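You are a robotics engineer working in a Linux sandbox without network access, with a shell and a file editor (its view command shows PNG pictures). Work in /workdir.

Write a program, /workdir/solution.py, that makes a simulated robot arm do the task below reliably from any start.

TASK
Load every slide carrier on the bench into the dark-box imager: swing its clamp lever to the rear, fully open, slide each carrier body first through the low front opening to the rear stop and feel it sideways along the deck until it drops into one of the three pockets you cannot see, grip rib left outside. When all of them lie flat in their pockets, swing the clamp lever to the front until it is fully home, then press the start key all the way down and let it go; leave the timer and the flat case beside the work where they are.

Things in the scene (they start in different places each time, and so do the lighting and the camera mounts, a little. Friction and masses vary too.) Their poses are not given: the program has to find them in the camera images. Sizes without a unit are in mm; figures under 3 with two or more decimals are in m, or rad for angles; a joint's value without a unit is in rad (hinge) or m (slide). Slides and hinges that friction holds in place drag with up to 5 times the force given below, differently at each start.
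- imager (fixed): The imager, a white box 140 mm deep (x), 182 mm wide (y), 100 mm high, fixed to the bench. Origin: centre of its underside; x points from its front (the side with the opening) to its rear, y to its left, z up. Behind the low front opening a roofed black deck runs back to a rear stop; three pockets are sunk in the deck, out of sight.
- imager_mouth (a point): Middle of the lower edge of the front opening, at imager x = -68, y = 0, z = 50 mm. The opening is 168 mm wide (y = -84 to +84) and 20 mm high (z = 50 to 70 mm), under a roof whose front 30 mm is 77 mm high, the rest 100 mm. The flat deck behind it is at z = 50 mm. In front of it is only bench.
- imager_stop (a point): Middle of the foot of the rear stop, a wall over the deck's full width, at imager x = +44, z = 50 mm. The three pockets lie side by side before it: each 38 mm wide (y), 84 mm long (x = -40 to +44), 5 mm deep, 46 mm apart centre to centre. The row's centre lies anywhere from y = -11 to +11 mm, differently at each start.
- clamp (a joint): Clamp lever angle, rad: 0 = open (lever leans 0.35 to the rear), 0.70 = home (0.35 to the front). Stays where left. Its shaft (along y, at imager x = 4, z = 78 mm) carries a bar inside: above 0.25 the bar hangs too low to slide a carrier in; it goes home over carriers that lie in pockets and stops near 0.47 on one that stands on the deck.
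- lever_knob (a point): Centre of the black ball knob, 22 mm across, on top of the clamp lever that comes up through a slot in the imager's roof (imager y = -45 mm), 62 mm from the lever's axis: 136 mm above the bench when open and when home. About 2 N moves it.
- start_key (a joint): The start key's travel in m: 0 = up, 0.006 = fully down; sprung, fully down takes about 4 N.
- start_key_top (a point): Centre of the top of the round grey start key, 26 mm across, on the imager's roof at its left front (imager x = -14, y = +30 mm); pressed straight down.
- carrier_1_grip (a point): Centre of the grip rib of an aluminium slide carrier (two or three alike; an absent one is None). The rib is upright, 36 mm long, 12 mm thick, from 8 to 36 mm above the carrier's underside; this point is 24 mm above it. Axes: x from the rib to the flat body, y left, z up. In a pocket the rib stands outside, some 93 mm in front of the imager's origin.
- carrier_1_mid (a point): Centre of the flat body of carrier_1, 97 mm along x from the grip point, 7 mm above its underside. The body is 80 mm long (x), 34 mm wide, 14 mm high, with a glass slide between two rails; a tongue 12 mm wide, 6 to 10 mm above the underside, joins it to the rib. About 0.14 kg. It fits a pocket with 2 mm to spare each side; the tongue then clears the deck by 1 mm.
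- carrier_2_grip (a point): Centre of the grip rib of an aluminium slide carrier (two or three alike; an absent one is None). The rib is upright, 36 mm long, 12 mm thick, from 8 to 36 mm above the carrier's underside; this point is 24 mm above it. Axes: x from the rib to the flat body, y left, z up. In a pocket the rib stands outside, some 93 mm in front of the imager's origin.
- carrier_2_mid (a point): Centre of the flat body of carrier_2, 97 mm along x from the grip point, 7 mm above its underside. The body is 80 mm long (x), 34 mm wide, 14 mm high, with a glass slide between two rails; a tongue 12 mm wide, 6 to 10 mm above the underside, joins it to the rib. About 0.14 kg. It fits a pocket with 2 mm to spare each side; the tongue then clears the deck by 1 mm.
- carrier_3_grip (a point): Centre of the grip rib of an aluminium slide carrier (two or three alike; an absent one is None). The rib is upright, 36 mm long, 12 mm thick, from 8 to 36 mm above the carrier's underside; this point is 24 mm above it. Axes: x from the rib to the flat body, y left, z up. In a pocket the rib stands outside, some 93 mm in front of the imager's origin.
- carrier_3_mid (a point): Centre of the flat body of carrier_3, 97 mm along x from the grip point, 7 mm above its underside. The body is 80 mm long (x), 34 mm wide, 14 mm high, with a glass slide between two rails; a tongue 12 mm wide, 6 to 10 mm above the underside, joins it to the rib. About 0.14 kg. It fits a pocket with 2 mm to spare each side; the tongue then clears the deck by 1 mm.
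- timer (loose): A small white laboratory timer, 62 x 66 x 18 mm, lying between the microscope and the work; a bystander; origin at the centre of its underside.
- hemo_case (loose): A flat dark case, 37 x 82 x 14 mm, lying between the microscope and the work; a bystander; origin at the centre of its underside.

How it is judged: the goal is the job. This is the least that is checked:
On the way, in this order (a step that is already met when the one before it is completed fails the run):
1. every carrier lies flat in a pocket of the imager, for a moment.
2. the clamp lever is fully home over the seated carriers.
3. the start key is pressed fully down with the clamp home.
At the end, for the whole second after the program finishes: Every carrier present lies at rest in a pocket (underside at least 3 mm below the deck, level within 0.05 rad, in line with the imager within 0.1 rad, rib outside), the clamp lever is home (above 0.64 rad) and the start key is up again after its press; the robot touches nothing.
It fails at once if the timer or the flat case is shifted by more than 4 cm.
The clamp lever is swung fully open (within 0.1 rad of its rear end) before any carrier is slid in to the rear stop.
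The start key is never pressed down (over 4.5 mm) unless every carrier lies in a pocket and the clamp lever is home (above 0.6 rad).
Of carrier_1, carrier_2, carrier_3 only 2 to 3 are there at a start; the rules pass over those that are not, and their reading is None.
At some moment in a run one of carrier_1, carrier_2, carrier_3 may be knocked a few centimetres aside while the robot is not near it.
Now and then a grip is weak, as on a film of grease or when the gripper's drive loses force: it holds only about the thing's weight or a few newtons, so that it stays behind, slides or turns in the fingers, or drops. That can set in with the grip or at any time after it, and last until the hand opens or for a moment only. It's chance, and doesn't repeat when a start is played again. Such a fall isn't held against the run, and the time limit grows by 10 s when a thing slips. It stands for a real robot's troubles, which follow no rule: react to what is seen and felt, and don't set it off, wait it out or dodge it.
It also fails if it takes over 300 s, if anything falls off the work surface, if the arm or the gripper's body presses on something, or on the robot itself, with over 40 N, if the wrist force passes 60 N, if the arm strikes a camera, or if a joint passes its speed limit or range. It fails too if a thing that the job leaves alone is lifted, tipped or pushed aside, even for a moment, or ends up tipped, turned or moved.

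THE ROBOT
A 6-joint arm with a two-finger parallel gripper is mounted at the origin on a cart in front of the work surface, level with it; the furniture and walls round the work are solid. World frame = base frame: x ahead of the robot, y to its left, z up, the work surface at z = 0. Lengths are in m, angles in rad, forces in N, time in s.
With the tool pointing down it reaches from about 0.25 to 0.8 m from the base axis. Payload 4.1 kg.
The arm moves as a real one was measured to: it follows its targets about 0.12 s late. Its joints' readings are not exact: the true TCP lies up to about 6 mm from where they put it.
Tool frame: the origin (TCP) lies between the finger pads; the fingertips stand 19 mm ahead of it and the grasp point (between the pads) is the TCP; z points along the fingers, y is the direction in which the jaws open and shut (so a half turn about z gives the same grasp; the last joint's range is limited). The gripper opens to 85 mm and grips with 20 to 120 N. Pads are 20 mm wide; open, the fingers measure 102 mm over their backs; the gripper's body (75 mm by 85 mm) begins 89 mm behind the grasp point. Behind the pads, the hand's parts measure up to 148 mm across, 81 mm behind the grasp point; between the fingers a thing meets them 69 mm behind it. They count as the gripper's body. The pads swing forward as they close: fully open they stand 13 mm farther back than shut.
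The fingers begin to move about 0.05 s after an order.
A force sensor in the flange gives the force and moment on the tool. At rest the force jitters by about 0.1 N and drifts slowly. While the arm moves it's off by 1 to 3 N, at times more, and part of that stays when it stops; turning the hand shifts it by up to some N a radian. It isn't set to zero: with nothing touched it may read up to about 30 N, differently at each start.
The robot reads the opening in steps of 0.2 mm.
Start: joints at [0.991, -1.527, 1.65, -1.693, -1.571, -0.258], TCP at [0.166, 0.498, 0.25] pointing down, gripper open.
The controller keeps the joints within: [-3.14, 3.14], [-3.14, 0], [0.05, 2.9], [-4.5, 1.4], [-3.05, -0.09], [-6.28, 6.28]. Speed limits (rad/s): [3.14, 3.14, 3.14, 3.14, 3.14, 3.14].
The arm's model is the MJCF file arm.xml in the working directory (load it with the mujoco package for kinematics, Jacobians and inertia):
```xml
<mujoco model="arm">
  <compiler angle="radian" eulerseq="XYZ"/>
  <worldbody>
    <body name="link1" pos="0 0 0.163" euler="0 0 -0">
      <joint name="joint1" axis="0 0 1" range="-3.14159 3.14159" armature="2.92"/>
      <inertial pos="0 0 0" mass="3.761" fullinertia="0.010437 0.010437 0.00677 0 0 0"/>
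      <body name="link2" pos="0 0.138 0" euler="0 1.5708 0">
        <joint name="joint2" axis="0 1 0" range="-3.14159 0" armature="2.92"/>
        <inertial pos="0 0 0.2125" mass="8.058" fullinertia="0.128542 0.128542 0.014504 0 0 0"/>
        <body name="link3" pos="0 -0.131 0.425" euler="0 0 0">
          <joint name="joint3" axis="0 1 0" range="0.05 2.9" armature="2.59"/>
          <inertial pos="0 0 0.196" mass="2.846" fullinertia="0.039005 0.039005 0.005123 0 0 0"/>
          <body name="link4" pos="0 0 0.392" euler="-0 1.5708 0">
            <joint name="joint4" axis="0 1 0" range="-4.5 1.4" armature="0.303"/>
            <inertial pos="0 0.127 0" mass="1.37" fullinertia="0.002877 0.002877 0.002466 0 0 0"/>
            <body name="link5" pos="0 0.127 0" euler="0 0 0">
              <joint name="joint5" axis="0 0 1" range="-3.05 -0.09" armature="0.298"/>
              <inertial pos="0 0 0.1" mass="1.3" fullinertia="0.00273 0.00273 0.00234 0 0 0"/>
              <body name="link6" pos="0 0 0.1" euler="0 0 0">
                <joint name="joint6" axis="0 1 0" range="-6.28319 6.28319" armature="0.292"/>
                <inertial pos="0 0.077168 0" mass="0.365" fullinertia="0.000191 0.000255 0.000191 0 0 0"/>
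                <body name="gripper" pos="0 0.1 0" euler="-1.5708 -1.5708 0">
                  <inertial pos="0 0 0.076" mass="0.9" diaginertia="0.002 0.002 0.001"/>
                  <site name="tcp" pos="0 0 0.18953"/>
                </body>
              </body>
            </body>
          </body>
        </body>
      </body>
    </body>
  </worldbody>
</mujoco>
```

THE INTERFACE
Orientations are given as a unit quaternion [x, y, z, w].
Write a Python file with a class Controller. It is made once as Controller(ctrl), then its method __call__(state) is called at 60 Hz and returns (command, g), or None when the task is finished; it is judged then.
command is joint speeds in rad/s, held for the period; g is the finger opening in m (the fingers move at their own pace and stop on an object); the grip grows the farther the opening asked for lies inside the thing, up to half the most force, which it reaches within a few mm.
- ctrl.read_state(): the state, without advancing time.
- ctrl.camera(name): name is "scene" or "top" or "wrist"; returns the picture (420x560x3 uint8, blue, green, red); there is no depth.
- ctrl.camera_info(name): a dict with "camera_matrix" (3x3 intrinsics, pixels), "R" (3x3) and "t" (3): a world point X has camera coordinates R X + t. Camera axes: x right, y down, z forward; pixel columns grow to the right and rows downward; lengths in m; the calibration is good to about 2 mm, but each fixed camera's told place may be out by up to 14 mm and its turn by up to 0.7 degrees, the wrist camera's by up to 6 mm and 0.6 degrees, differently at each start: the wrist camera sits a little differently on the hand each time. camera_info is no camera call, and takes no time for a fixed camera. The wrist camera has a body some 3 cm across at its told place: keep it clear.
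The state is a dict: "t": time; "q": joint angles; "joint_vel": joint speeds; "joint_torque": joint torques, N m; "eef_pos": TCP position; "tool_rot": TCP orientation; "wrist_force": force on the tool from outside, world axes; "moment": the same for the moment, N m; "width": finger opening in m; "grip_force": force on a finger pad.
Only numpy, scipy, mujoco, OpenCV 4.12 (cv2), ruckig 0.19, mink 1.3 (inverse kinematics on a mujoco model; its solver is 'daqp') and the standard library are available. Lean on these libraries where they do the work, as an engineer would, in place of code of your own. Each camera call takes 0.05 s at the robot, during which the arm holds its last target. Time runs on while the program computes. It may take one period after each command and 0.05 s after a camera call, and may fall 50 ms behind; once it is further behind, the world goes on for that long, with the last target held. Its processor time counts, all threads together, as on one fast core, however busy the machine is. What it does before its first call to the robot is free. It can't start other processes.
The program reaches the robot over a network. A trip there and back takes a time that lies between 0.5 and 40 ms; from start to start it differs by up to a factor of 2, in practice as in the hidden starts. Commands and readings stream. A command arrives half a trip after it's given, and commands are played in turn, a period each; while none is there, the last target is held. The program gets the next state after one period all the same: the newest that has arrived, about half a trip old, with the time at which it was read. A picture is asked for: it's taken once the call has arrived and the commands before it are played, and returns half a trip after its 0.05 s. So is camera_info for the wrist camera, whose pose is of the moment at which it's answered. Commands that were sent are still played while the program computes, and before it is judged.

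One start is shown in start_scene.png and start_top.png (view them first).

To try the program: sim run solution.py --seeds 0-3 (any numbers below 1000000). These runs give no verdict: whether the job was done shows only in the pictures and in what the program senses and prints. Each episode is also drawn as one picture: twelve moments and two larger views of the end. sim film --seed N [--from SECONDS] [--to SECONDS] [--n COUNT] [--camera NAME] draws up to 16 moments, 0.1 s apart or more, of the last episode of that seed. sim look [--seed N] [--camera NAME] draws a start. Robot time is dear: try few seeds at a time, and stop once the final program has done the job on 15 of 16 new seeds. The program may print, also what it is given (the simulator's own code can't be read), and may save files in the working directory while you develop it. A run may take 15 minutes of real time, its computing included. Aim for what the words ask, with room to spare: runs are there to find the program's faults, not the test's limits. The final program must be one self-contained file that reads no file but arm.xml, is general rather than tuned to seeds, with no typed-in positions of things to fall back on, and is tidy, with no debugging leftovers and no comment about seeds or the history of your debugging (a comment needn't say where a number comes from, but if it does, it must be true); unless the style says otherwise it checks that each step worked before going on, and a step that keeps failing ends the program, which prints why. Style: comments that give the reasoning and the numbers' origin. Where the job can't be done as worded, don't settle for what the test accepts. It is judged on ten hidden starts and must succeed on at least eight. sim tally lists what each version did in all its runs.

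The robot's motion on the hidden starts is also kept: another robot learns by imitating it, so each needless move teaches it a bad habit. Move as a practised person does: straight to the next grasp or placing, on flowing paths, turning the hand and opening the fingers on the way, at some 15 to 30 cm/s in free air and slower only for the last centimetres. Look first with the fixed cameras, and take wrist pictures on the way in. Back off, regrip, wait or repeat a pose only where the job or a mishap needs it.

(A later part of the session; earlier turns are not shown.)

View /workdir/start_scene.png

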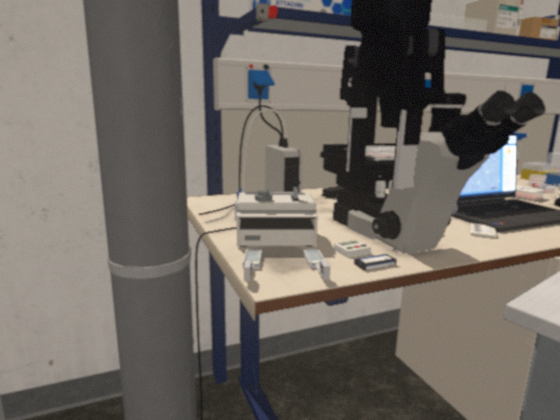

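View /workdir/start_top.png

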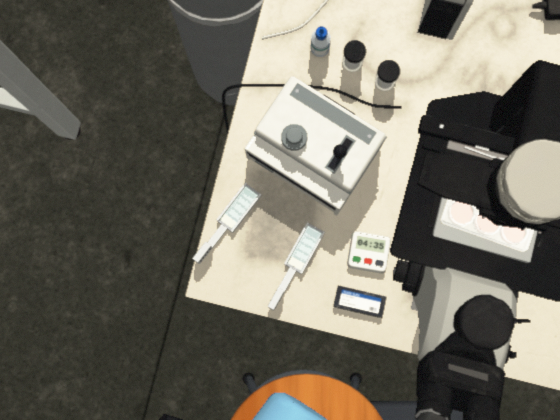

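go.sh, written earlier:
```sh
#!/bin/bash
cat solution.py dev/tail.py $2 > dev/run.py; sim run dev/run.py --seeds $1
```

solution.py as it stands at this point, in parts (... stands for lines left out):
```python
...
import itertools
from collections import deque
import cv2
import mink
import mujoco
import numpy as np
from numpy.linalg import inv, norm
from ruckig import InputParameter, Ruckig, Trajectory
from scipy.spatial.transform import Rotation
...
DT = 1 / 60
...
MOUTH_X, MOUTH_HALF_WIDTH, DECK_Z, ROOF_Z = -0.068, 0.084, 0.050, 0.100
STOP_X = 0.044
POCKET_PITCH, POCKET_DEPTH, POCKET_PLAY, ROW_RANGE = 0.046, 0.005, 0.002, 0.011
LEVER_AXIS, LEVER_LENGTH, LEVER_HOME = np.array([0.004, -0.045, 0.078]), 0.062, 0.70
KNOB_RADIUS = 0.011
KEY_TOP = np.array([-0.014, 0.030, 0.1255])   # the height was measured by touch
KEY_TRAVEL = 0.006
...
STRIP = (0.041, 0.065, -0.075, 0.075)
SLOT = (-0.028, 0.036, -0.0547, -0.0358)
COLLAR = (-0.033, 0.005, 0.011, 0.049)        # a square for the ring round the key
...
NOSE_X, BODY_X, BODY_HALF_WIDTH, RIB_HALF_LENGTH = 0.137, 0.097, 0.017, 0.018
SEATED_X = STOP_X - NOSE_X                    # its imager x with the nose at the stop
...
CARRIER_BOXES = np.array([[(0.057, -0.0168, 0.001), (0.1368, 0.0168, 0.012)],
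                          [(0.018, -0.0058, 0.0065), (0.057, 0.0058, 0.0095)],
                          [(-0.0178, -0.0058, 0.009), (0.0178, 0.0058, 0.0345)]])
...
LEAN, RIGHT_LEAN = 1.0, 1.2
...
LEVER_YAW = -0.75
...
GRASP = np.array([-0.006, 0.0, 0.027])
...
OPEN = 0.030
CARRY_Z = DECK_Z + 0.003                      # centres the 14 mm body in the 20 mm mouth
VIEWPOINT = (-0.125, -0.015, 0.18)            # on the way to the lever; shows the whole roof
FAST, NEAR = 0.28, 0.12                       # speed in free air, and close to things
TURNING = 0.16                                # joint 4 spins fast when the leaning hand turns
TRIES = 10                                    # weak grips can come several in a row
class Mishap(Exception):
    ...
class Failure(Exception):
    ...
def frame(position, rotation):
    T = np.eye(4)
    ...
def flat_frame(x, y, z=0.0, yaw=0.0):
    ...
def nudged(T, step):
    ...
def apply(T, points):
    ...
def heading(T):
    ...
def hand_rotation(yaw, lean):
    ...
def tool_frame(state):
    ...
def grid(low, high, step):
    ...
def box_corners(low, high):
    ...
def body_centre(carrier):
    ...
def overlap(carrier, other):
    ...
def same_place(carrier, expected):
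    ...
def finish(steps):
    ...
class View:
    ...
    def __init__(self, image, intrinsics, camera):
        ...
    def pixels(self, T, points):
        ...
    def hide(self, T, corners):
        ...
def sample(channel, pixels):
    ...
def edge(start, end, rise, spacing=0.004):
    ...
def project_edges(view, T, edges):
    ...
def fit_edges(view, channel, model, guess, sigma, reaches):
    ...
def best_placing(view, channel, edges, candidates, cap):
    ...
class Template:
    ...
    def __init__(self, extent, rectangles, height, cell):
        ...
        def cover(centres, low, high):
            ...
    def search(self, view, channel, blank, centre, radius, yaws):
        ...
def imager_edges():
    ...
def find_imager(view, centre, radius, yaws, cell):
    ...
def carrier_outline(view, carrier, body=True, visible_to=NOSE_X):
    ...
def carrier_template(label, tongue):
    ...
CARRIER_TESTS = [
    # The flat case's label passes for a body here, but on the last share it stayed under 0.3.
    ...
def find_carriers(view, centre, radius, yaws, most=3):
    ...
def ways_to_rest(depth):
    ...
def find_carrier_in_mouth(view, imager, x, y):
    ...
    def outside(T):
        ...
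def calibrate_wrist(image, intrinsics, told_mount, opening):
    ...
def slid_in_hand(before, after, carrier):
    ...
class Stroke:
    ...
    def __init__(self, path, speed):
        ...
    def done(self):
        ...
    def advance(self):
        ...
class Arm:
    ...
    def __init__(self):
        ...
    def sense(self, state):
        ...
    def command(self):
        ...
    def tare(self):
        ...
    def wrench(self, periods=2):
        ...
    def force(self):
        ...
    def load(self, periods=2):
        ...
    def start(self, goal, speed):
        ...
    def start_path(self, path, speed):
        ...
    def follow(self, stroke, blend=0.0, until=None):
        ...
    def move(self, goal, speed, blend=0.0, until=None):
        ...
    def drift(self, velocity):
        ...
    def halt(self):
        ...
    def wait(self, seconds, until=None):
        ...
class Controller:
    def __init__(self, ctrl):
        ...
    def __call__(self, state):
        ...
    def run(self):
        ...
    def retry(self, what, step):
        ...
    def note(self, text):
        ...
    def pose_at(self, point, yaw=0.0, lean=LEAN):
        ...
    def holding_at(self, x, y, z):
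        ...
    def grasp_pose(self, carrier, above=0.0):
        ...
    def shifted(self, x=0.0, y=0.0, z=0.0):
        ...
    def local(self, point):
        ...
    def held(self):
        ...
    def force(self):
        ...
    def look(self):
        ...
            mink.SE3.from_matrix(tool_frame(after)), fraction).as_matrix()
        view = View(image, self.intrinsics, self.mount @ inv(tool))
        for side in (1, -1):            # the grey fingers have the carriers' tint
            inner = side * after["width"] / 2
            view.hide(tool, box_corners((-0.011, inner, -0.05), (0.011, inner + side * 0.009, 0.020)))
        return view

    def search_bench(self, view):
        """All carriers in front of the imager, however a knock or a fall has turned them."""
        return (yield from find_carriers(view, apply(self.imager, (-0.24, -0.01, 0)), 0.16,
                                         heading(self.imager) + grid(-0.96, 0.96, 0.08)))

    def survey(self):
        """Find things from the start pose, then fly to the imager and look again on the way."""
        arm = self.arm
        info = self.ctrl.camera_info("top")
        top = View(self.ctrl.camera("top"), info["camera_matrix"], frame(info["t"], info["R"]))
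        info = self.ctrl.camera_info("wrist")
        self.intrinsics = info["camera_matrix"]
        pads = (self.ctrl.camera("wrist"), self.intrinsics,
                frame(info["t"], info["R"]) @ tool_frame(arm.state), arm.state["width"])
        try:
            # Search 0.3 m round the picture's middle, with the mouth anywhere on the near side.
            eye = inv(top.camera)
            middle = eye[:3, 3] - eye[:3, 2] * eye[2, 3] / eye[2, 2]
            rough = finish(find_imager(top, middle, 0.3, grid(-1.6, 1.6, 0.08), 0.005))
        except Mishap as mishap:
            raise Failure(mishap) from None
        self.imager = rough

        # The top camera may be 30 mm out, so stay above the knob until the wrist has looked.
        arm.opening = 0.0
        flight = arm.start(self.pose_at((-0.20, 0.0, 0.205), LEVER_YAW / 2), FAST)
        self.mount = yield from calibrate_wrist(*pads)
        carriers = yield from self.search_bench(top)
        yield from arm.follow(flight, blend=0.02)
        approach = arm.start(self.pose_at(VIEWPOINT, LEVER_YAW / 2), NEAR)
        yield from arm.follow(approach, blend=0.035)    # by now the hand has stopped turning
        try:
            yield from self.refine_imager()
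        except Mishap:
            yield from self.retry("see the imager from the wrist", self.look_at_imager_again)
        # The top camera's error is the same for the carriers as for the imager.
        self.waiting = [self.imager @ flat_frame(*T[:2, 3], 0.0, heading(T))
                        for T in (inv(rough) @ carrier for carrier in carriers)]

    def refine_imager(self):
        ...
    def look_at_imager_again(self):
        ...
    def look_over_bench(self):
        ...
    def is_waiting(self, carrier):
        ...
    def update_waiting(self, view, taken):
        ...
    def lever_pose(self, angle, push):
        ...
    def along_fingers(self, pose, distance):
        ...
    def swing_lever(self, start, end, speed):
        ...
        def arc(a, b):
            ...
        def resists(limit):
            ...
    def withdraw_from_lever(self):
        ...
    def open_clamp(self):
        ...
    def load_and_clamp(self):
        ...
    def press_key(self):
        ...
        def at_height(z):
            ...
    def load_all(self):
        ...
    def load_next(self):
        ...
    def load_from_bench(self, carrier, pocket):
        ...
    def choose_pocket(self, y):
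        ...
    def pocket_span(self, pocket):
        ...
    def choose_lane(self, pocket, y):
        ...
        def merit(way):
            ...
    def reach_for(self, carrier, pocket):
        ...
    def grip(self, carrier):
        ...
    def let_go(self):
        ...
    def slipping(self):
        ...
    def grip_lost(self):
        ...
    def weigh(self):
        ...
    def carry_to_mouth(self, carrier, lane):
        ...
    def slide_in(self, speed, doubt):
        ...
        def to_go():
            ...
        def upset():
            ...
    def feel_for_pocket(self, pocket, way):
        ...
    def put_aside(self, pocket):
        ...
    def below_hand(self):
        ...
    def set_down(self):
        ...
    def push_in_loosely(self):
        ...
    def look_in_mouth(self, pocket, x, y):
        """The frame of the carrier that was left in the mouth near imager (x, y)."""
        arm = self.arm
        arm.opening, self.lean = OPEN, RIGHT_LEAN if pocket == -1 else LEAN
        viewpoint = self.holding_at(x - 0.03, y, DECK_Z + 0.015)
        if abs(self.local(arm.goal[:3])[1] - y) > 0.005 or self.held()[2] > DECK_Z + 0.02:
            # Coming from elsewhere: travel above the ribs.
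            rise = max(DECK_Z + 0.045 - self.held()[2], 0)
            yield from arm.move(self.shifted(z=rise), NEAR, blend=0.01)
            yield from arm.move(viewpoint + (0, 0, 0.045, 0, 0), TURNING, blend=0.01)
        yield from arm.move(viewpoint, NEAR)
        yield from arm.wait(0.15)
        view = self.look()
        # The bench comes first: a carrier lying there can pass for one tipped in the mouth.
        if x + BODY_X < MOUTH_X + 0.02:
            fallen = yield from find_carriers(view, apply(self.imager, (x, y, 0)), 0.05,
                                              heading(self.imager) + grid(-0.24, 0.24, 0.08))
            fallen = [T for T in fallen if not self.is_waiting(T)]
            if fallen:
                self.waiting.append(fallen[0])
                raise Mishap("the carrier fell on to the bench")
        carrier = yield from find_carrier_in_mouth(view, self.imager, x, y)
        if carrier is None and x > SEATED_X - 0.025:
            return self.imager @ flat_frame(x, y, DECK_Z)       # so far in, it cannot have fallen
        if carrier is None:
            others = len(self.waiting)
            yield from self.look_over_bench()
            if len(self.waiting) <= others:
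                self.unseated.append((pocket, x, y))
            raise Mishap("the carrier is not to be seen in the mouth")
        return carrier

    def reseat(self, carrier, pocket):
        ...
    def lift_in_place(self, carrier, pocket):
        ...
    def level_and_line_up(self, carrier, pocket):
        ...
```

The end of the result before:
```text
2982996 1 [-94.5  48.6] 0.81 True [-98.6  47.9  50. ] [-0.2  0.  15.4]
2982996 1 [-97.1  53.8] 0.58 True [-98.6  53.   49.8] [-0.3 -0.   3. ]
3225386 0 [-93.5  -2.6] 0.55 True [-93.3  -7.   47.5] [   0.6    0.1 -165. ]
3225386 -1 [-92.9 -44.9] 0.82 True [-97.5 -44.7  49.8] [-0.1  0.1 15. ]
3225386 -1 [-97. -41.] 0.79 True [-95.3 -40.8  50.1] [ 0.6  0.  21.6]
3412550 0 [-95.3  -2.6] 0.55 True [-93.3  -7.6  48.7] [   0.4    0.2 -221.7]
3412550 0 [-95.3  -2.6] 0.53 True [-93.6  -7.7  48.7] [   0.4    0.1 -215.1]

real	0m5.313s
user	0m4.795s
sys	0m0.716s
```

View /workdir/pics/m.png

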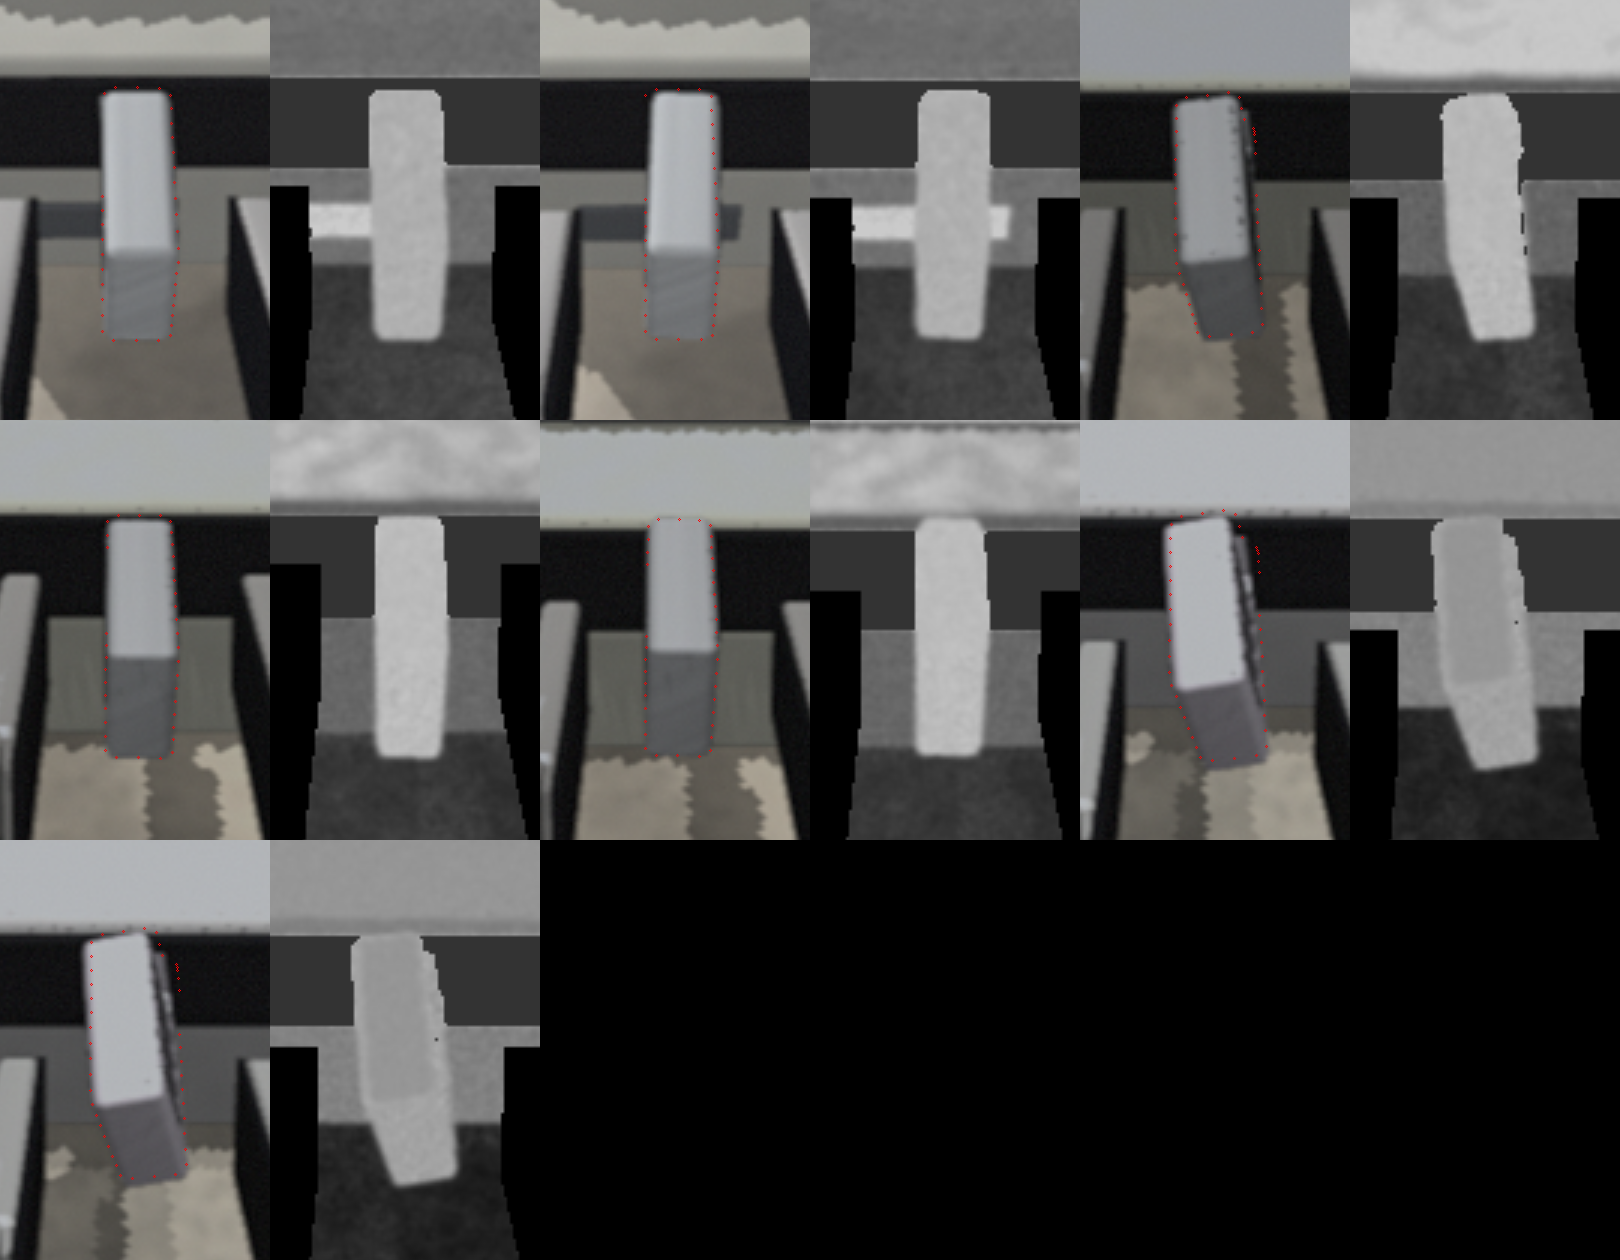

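```bash
cd /workdir && dev/go.sh 140 dev/i4.py; dev/go.sh 32 dev/i4.py
```

```text
seed 140: ran (47.88 s)
  peaks (forces smoothed over 0.04 s; joint_speed as a share of its limit): {'wrist_N': 27.22, 'joint_speed': 0.7}
  printed:
    12.2 s: load a carrier: INJECTED
       dbg [0.84, 0.75, 0.86, 0.49, 0.54, 0.59, 0.7, 'slid 1.0']
       mouth 0.81 (array([-98.6,  47.9,  50. ]), array([-0.2,  0. , 16.5]))
    23.5 s: load a carrier: INJECTED
       dbg [0.62, 0.68, 0.6, 0.17, 0.07, 0.21, 0.03, 'slid 1.0']
       mouth 0.78 (array([-97.7,   3.2,  49.9]), array([ 0.1, -0. , 20.3]))
    34.8 s: load a carrier: INJECTED
       dbg [0.84, 0.59, 0.84, 0.13, 0.08, 0.21, 0.03, 'slid 1.0']
       mouth 0.63 (array([-98.6, -44.4,  50. ]), array([-0.3,  0. , 22.9]))
    Done: 3 carriers seated, clamp home, start key pressed.
    /workdir/data/r_2982996.pkl z -0.3 [(-250, 59), (-255, -8), (-253, -88)] | lever short -0.017 | pick(-249,58,-0.07) | hang 0.51 stop +0.6 | hang 0.54 stop -2.9 | p1 w-1 row 2.1 z 49.9 (1.8s) | pick(-254,-9,-0.09) | hang 0.49 stop +1.0 | hang 0.51 stop -2.5 | p0 w-1 row 2.2 z 49.8 (1.9s) | pick(-251,-88,0.04) | hang 0.60 stop +1.7 | hang 0.60 stop -2.9 | p-1 w1 row 1.7 z 50.0 (1.9s) | lever short 0.003
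seed 140 drawn, picture: /workdir/pics/film_72_140.png
1 run
seed 32: ran (36.1 s)
  peaks (forces smoothed over 0.04 s; joint_speed as a share of its limit): {'wrist_N': 28.15, 'joint_speed': 0.71}
  printed:
    11.1 s: load a carrier: the carrier slipped or found no pocket
       dbg [0.7, 0.33, 0.13, 0.68, 0.61, 0.43, 0.29, 'slid 1.0']
       mouth 0.47 (array([-94.5, -11.7,  50.1]), array([ 0.6,  0. , 18.5]))
    23.1 s: load a carrier: INJECTED
       dbg [0.47, 0.73, 0.82, 0.75, 0.82, 'slid 2.0']
       mouth 0.79 (array([-98.7, -33.1,  49.9]), array([ 0.1, -0. , 18.3]))
    Done: 2 carriers seated, clamp home, start key pressed.
    /workdir/data/r_3412550.pkl z -1.2 [(-234, -6), (-240, -84)] | lever short -0.006 | pick(-233,-10,-0.04) | hang 0.48 stop -0.4 | hang 0.51 stop -0.2 | p0 w1 row 10.8 z 45.0 (2.5s) | pick(-239,-87,0.03) | hang 0.57 stop +0.4 | hang 0.61 stop -3.3 | p-1 w-1 row 11.4 z 50.0 (1.9s) | lever short -0.014
seed 32 drawn, picture: /workdir/pics/film_73_32.png
1 run
```

```bash
cd /workdir && python - <<'E'
import pickle
D=pickle.load(open('data/r_3412550.pkl','rb'))
print([(round(l[0]['t'],2),round(l[0]['grip_force'])) for l in D['log'] if 10.9<l[0]['t']<11.25])
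E
sed 's/\[62,50,40\]/[45,24,27]/' dev/i4.py > dev/i5.py; dev/go.sh 109 dev/i5.py; dev/go.sh 119 dev/i1.py; dev/go.sh 107 dev/i3.py
```

```text
[(10.92, 13), (10.93, 13), (10.95, 13), (10.97, 13), (10.98, 13), (11.0, 13), (11.02, 0), (11.03, 0), (11.05, 0), (11.07, 0), (11.08, 0), (11.1, 0), (11.12, 0), (11.13, 0), (11.15, 0), (11.17, 0), (11.18, 0), (11.2, 0), (11.22, 0), (11.23, 0)]
seed 109: ran (45.58 s)
  peaks (forces smoothed over 0.04 s; joint_speed as a share of its limit): {'wrist_N': 28.2, 'joint_speed': 0.69}
  printed:
    11.7 s: load a carrier: INJECTED
       dbg [0.8, 0.36, 0.12, 0.64, 0.5, 0.72, 0.62, 'slid 1.0']
       mouth 0.47 (array([-96.4,  57.9,  50. ]), array([ -0.1,  -0. , 284.3]))
    22.4 s: load a carrier: INJECTED
       dbg [0.47, 0.74, 0.66, 0.74, 0.68, 0.72, 0.63, 'slid 1.0']
       mouth 0.66 (array([-92.9, -15.8,  47.5]), array([   1.4,    0.2, -160.6]))
    33.0 s: load a carrier: INJECTED
       dbg [0.66, 0.63, 0.7, 0.68, 0.62, 0.12, 0.0, 'slid 1.0']
       mouth 0.72 (array([-93.9, -61.5,  48.7]), array([   0.4,    0. , -195. ]))
    Done: 3 carriers seated, clamp home, start key pressed.
    /workdir/data/r_2973348.pkl z -0.7 [(-234, 52), (-230, -23), (-219, -83)] | lever short -0.015 | pick(-235,49,0.03) | hang 0.40 stop +0.0 | hang 0.42 stop -1.4 | p1 w-1 row -6.0 z 45.0 (1.8s) | pick(-229,-25,0.06) | hang 0.43 stop +0.8 | hang 0.46 stop +1.9 | p0 w1 row -5.7 z 45.2 (1.4s) | pick(-216,-85,0.02) | hang 0.49 stop +1.8 | hang 0.50 stop +0.6 | p-1 w1 row -4.7 z 45.3 (1.5s) | lever short -0.002
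seed 109 drawn, picture: /workdir/pics/film_74_109.png
1 run
seed 119: ran (41.28 s)
  peaks (forces smoothed over 0.04 s; joint_speed as a share of its limit): {'wrist_N': 28.3, 'joint_speed': 0.71}
  printed:
       INJECT 9.5 ('d', 0.008, 0.02, 0.3)
    10.4 s: load a carrier: the carrier slipped or caught on its way in
       dbg [0.82, 0.73, 0.82, 0.61, 0.5, 0.64, 0.63, 'slid 1.0']
    11.4 s: load a carrier: the carrier fell on to the bench
       dbg [0.79, 0.84]
       INJECT 20.9 ('d', 0.02, 0.02, 0.5)
    21.9 s: load a carrier: the carrier slipped or caught on its way in
       dbg ['slid 1.0', 0.66, 0.86, 0.61, 0.84, 0.58, 0.47, 'slid 1.0']
    22.8 s: load a carrier: the carrier fell on to the bench
       dbg [0.49, 0.42]
    23.7 s: the carrier has moved
       dbg [0.49, 0.43]
    26.5 s: load a carrier: the carrier was not where it had been seen
       dbg [0.8, 0.77, 0.45, 0.45, 0.19, 0.0, 0.32, 0.0]
    Done: 2 carriers seated, clamp home, start key pressed.
    /workdir/data/r_3373647.pkl z -2.7 [(-249, -11), (-235, 47), (-252, -91)] | lever short -0.005 | pick(-236,45,0.08) | pick(-212,31,0.01) | hang 0.45 stop -1.0 | p1 w1 row -9.5 z 44.9 (1.2s) | pick(-249,-14,-0.02) | pick(-250,-92,0.09) | hang 0.33 stop +0.7 | p-1 w-1 row -9.5 z 45.2 (1.4s) | lever short -0.008
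seed 119 drawn, picture: /workdir/pics/film_75_119.png
1 run
seed 107: ran (58.98 s, 0.18 s of it while the program computed)
  peaks (forces smoothed over 0.04 s; joint_speed as a share of its limit): {'wrist_N': 27.82, 'joint_speed': 0.67}
  printed:
       INJECT left on deck
    33.1 s: close the clamp: the lever stopped 0.19 rad before home
       dbg [0.82, 0.77, 0.84, 0.16, 0.0, 0.13, 0.13, 'slid 1.0']
       mouth 0.83 (array([-98.6,  34.7,  49.9]), array([-0.4,  0.1, 11.3]))
       mouth 0.81 (array([-100.3,  -13.3,   50. ]), array([-0.8,  0. , 26. ]))
       mouth 0.68 (array([-97.2, -48.7,  49.8]), array([-0.3,  0.1, 13.9]))
    Done: 3 carriers seated, clamp home, start key pressed.
    /workdir/data/r_3309549.pkl z -1.3 [(-253, -28), (-243, -90), (-248, 55)] | lever short 0.012 | pick(-250,55,-0.04) | hang 0.36 stop -0.2 | p1 w-1 row -8.5 z 45.0 (2.4s) | pick(-255,-28,0.08) | hang 0.39 stop +0.1 | pick(-244,-90,0.09) | hang 0.34 stop +1.0 | p-1 w1 row -7.8 z 45.0 (1.4s) | lever short 0.186 | lever short 0.012 | hang 0.44 stop -3.3 | p1 w1 row -9.4 z 50.1 (2.0s) | hang 0.39 stop +0.1 | p0 w1 row -8.8 z 44.7 (1.4s) | hang 0.72 stop -3.4 | p-1 w-1 row -6.5 z 50.1 (1.9s) | lever short -0.021
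seed 107 drawn, picture: /workdir/pics/film_76_107.png
1 run
```

```bash
cd /workdir && cp data/r_3373647.pkl data/lost.pkl; python dev/plot.py r_3373647 20 27
```

View /workdir/pics/a.png

```text
((np.float64(0.0300823302209993), 'eye'), 33.1)
```

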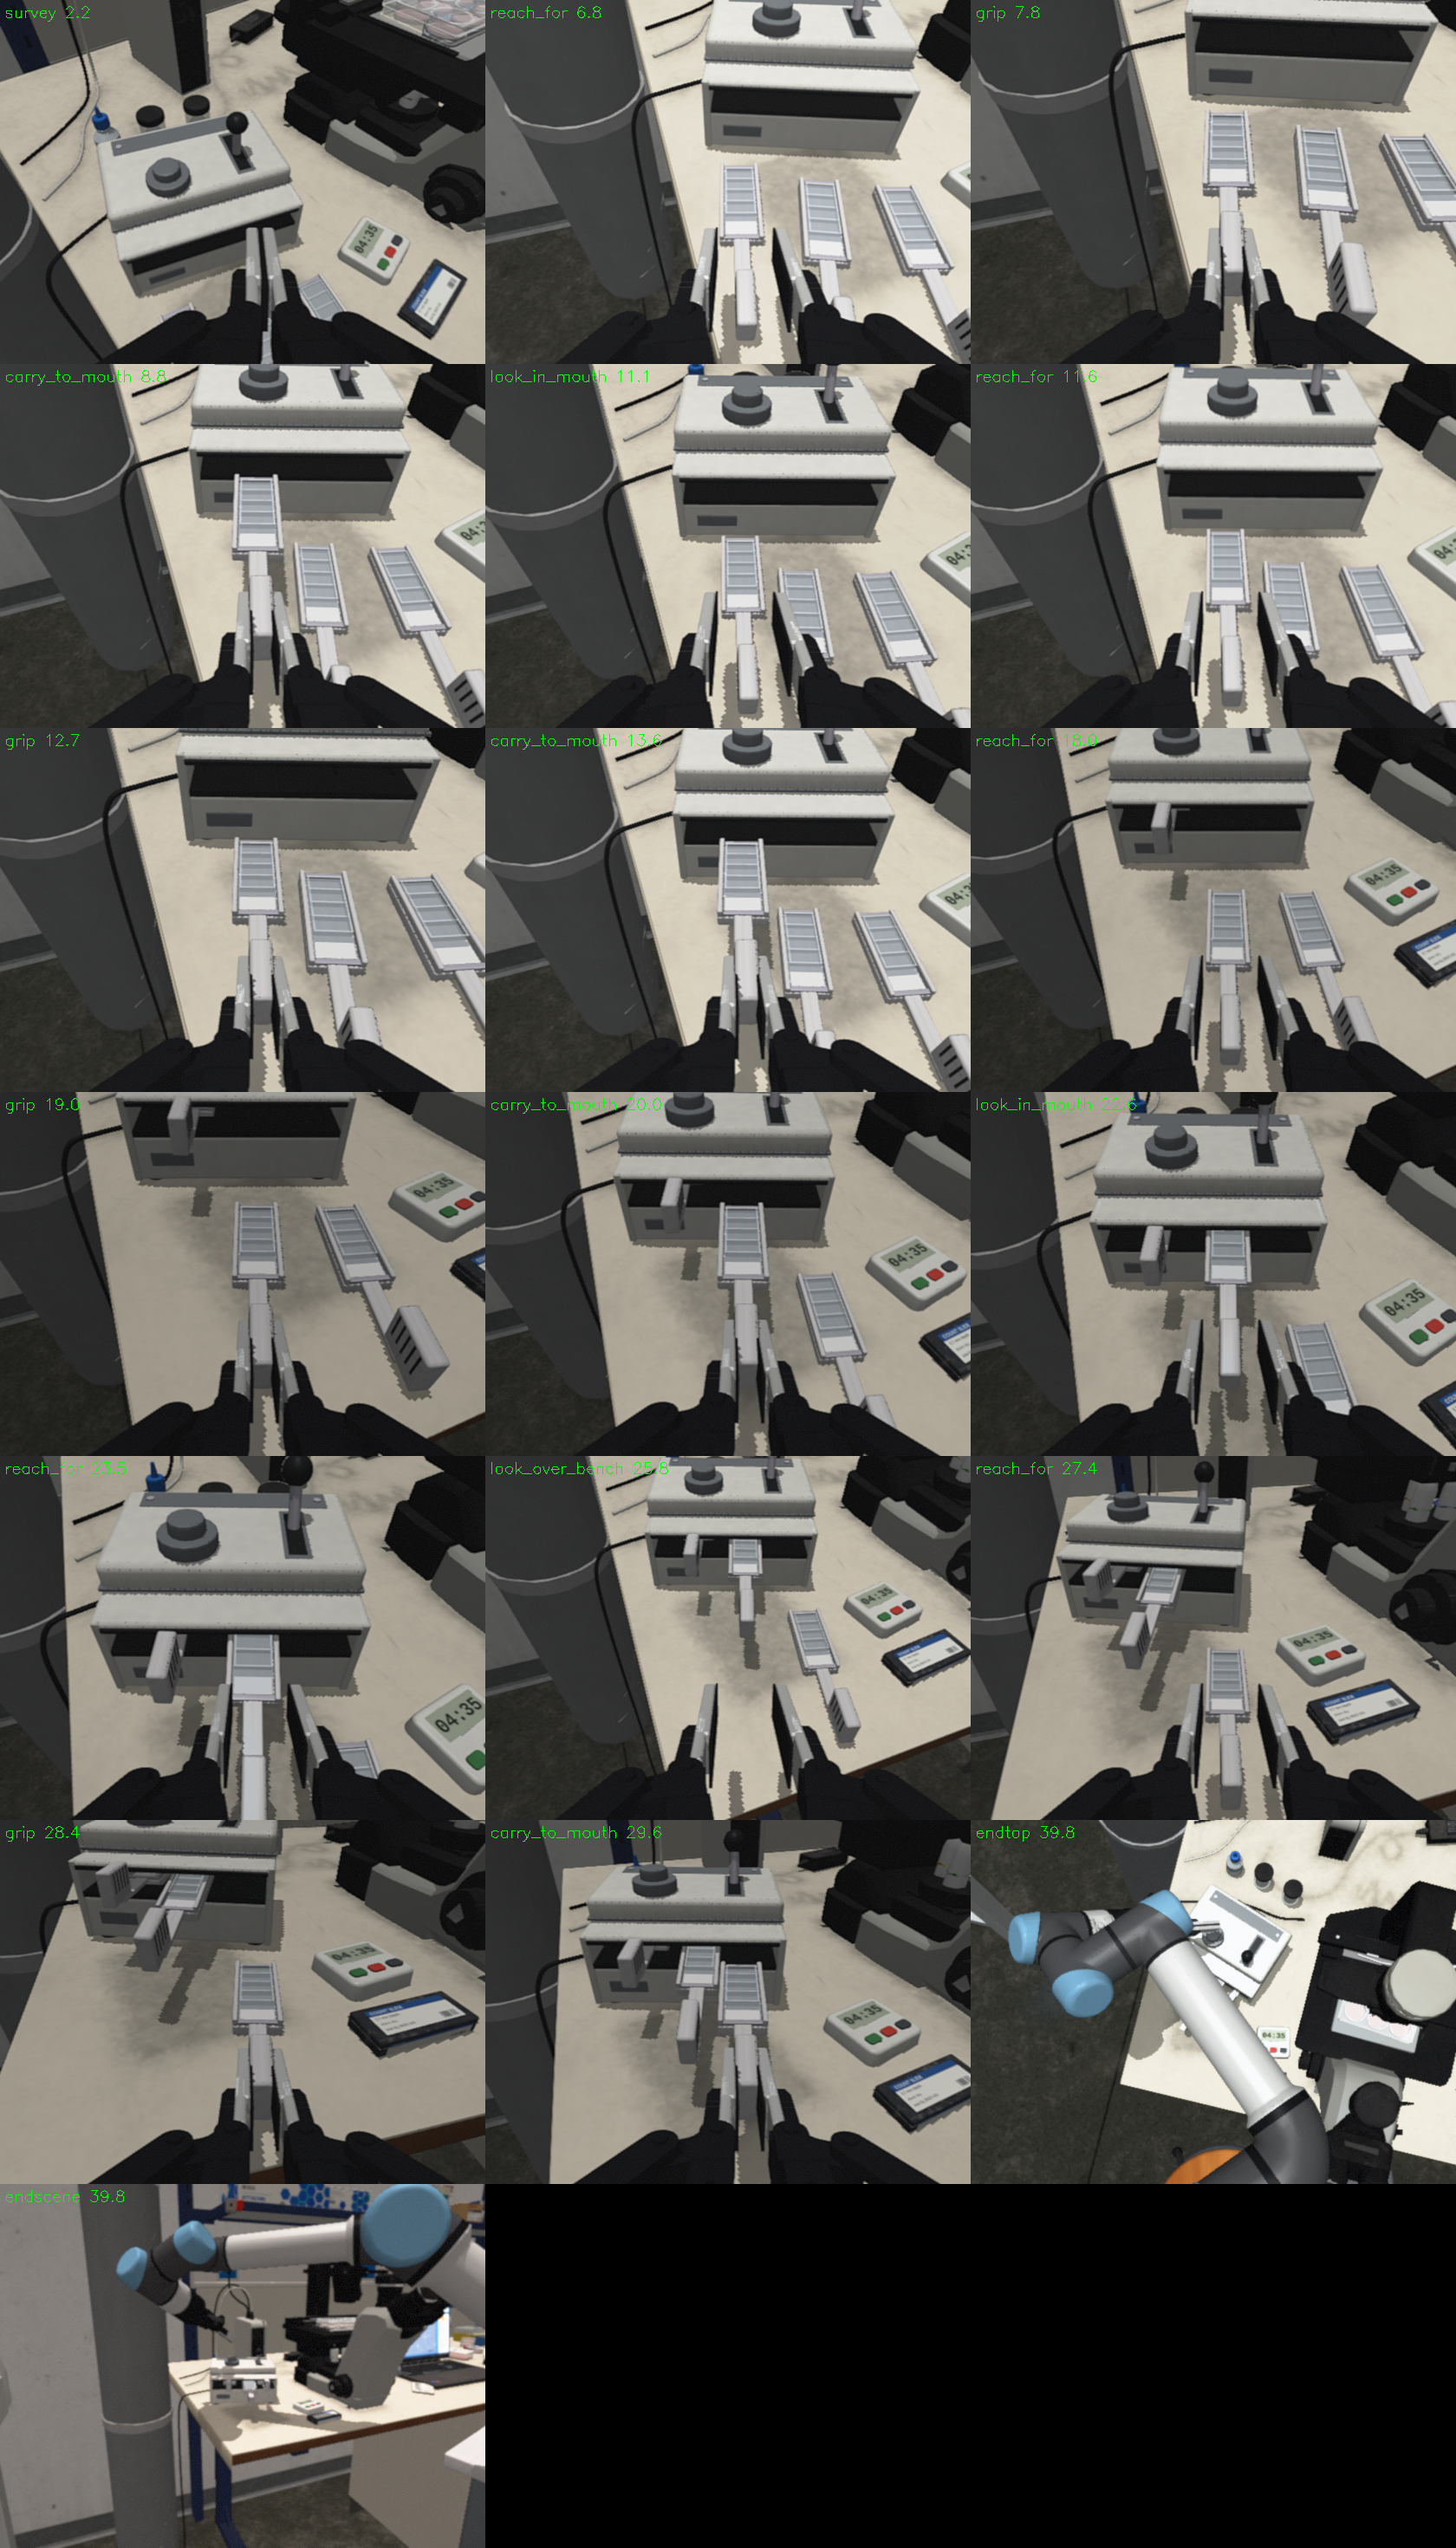

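```bash
cd /workdir && python - <<'E'
s=open('solution.py').read()
def rep(a,b):
    global s
    assert s.count(a)==1,(s.count(a),a); s=s.replace(a,b)
rep('''    def search_bench(self, view):
        """All carriers in front of the imager, however a knock or a fall has turned them."""
        return (yield from find_carriers(view, apply(self.imager, (-0.24, -0.01, 0)), 0.16,
                                         heading(self.imager) + grid(-0.96, 0.96, 0.08)))
''','''    def search_bench(self, view, centre=(-0.24, -0.01, 0), radius=0.16, turn=0.96):
        """The carriers in front of the imager, however a knock or a fall has turned them."""
        carriers = yield from find_carriers(view, apply(self.imager, centre), radius,
                                            heading(self.imager) + grid(-turn, turn, 0.08))
        # One that hangs in the mouth can pass for one on the bench with its nose in the imager.
        noses = [self.local(apply(T, (NOSE_X, 0, 0))) for T in carriers]
        return [T for T, (x, y, _) in zip(carriers, noses)
                if x < MOUTH_X + 0.005 or abs(y) > MOUTH_HALF_WIDTH]
''')
rep('''        # The bench comes first: a carrier lying there can pass for one tipped in the mouth.
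        if x + BODY_X < MOUTH_X + 0.02:
            fallen = yield from find_carriers(view, apply(self.imager, (x, y, 0)), 0.05,
                                              heading(self.imager) + grid(-0.24, 0.24, 0.08))
''','''        # The bench comes first: a carrier lying there can pass for one tipped in the mouth.
        if x + BODY_X < MOUTH_X + 0.02:
            fallen = yield from self.search_bench(view, (x, y, 0), 0.05, 0.24)
''')
rep('''                        for T in (inv(rough) @ carrier for carrier in carriers)]
''','''                        for T in (inv(rough) @ carrier for carrier in carriers)]
        self.total = max(self.total, len(self.waiting))
''')
open('solution.py','w').write(s)
E
python -m pyflakes solution.py; dev/go.sh 119 dev/i1.py; dev/go.sh 138 dev/i2.py
```

```text
seed 119: ran (55.09 s, 0.06 s of it while the program computed)
  peaks (forces smoothed over 0.04 s; joint_speed as a share of its limit): {'wrist_N': 28.3, 'joint_speed': 0.71}
  printed:
       INJECT 9.5 ('d', 0.008, 0.02, 0.3)
    10.4 s: load a carrier: the carrier slipped or caught on its way in
       dbg [0.82, 0.73, 0.82, 0.61, 0.5, 0.64, 0.63, 'slid 1.0']
    11.4 s: load a carrier: the carrier fell on to the bench
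       dbg [0.79, 0.84]
    19.8 s: load a carrier: the grip gave way
       dbg [0.03, 'slid 1.0', 0.66, 0.86, 0.61, 0.84, 0.58, 0.47]
       INJECT 23.2 ('d', 0.02, 0.02, 0.5)
    24.2 s: load a carrier: the carrier slipped or caught on its way in
       dbg [0.75, 0.74, 0.67, 0.77, 0.62, 0.49, 'slid 1.0']
       mouth 0.65 (array([-164.4,  -13.9,   34.8]), array([  -0.9, -158. ,   28. ]))
    29.1 s: load a carrier: the grip does not bear the carrier
       dbg [0.51, 0.46, 0.65]
       mouth 0.82 (array([-106.8,  -14.7,   50. ]), array([-0.1,  0. , 30.2]))
       INJECT 39.5 ('d', 0.04, 0.02, 0.5)
    40.8 s: load a carrier: the carrier slipped or caught on its way in
       dbg [0.82, 0.71, 0.71, 0.75, 0.74, 0.14, 0.0, 'slid 1.0']
       mouth 0.68 (array([-121.2,  -50.7,   50. ]), array([-0.5, -0. , 32.2]))
    Done: 3 carriers seated, clamp home, start key pressed.
    /workdir/data/r_3373647.pkl z -2.7 [(-249, -11), (-235, 47), (-252, -91)] | lever short -0.005 | pick(-236,45,0.08) | pick(-212,31,0.01) | hang 0.45 stop -1.0 | p1 w1 row -9.5 z 44.9 (1.2s) | pick(-249,-14,-0.02) | pick(-249,-13,-0.03) | hang 0.47 stop +0.4 | p0 w1 row -9.7 z 44.7 (1.4s) | pick(-250,-93,0.09) | hang 0.37 stop +1.6 | p-1 w-1 row -9.5 z 45.0 (1.4s) | lever short -0.007
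seed 119 drawn, picture: /workdir/pics/film_77_119.png
1 run
seed 138: ran (50.26 s)
  peaks (forces smoothed over 0.04 s; joint_speed as a share of its limit): {'wrist_N': 28.97, 'joint_speed': 0.66}
  printed:
       INJECT 8.2 ('z', 0.03, 0.0118, 1.5)
    9.9 s: load a carrier: the grip gave way
       dbg [0.78, 0.88, 0.75, 0.94, 0.67, 0.55, 0.71, 0.73]
    19.2 s: load a carrier: the grip gave way
       dbg [0.71, 0.77, 0.77, 0.82, 0.62, 0.51, 0.12, 0.07]
       INJECT 22.1 ('d', -0.004, 0.0118, 1.5)
    24.3 s: load a carrier: the carrier slipped or caught at the mouth
       dbg [0.7, 0.74, 0.8, 0.66, 0.62, 0.13, 0.07, 'slid 1.0']
       INJECT 34.5 ('d', 0.02, 0.0118, 2.5)
    36.2 s: load a carrier: the carrier slipped or caught on its way in
       dbg ['slid 1.0', 0.78, 0.76, 0.73, 0.8, 0.12, 0.29, 'slid 1.0']
       mouth 0.69 (array([-108. ,  -48.2,   50. ]), array([ 0.2, -0. , 43.2]))
    Done: 3 carriers seated, clamp home, start key pressed.
    /workdir/data/r_3048736.pkl z -0.3 [(-248, -11), (-253, 54), (-244, -81)] | lever short -0.004 | pick(-253,51,-0.03) | pick(-253,52,-0.00) | hang 0.43 stop -0.5 | p1 w-1 row 1.6 z 45.1 (1.7s) | pick(-248,-15,-0.04) | pick(-248,-14,-0.04) | pick(-253,-3,0.00) | hang 0.48 stop +0.3 | p0 w1 row 2.0 z 45.3 (1.2s) | pick(-243,-84,0.07) | hang 0.45 stop +1.6 | p-1 w1 row 2.4 z 44.7 (1.5s) | lever short -0.015
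seed 138 drawn, picture: /workdir/pics/film_78_138.png
1 run
```

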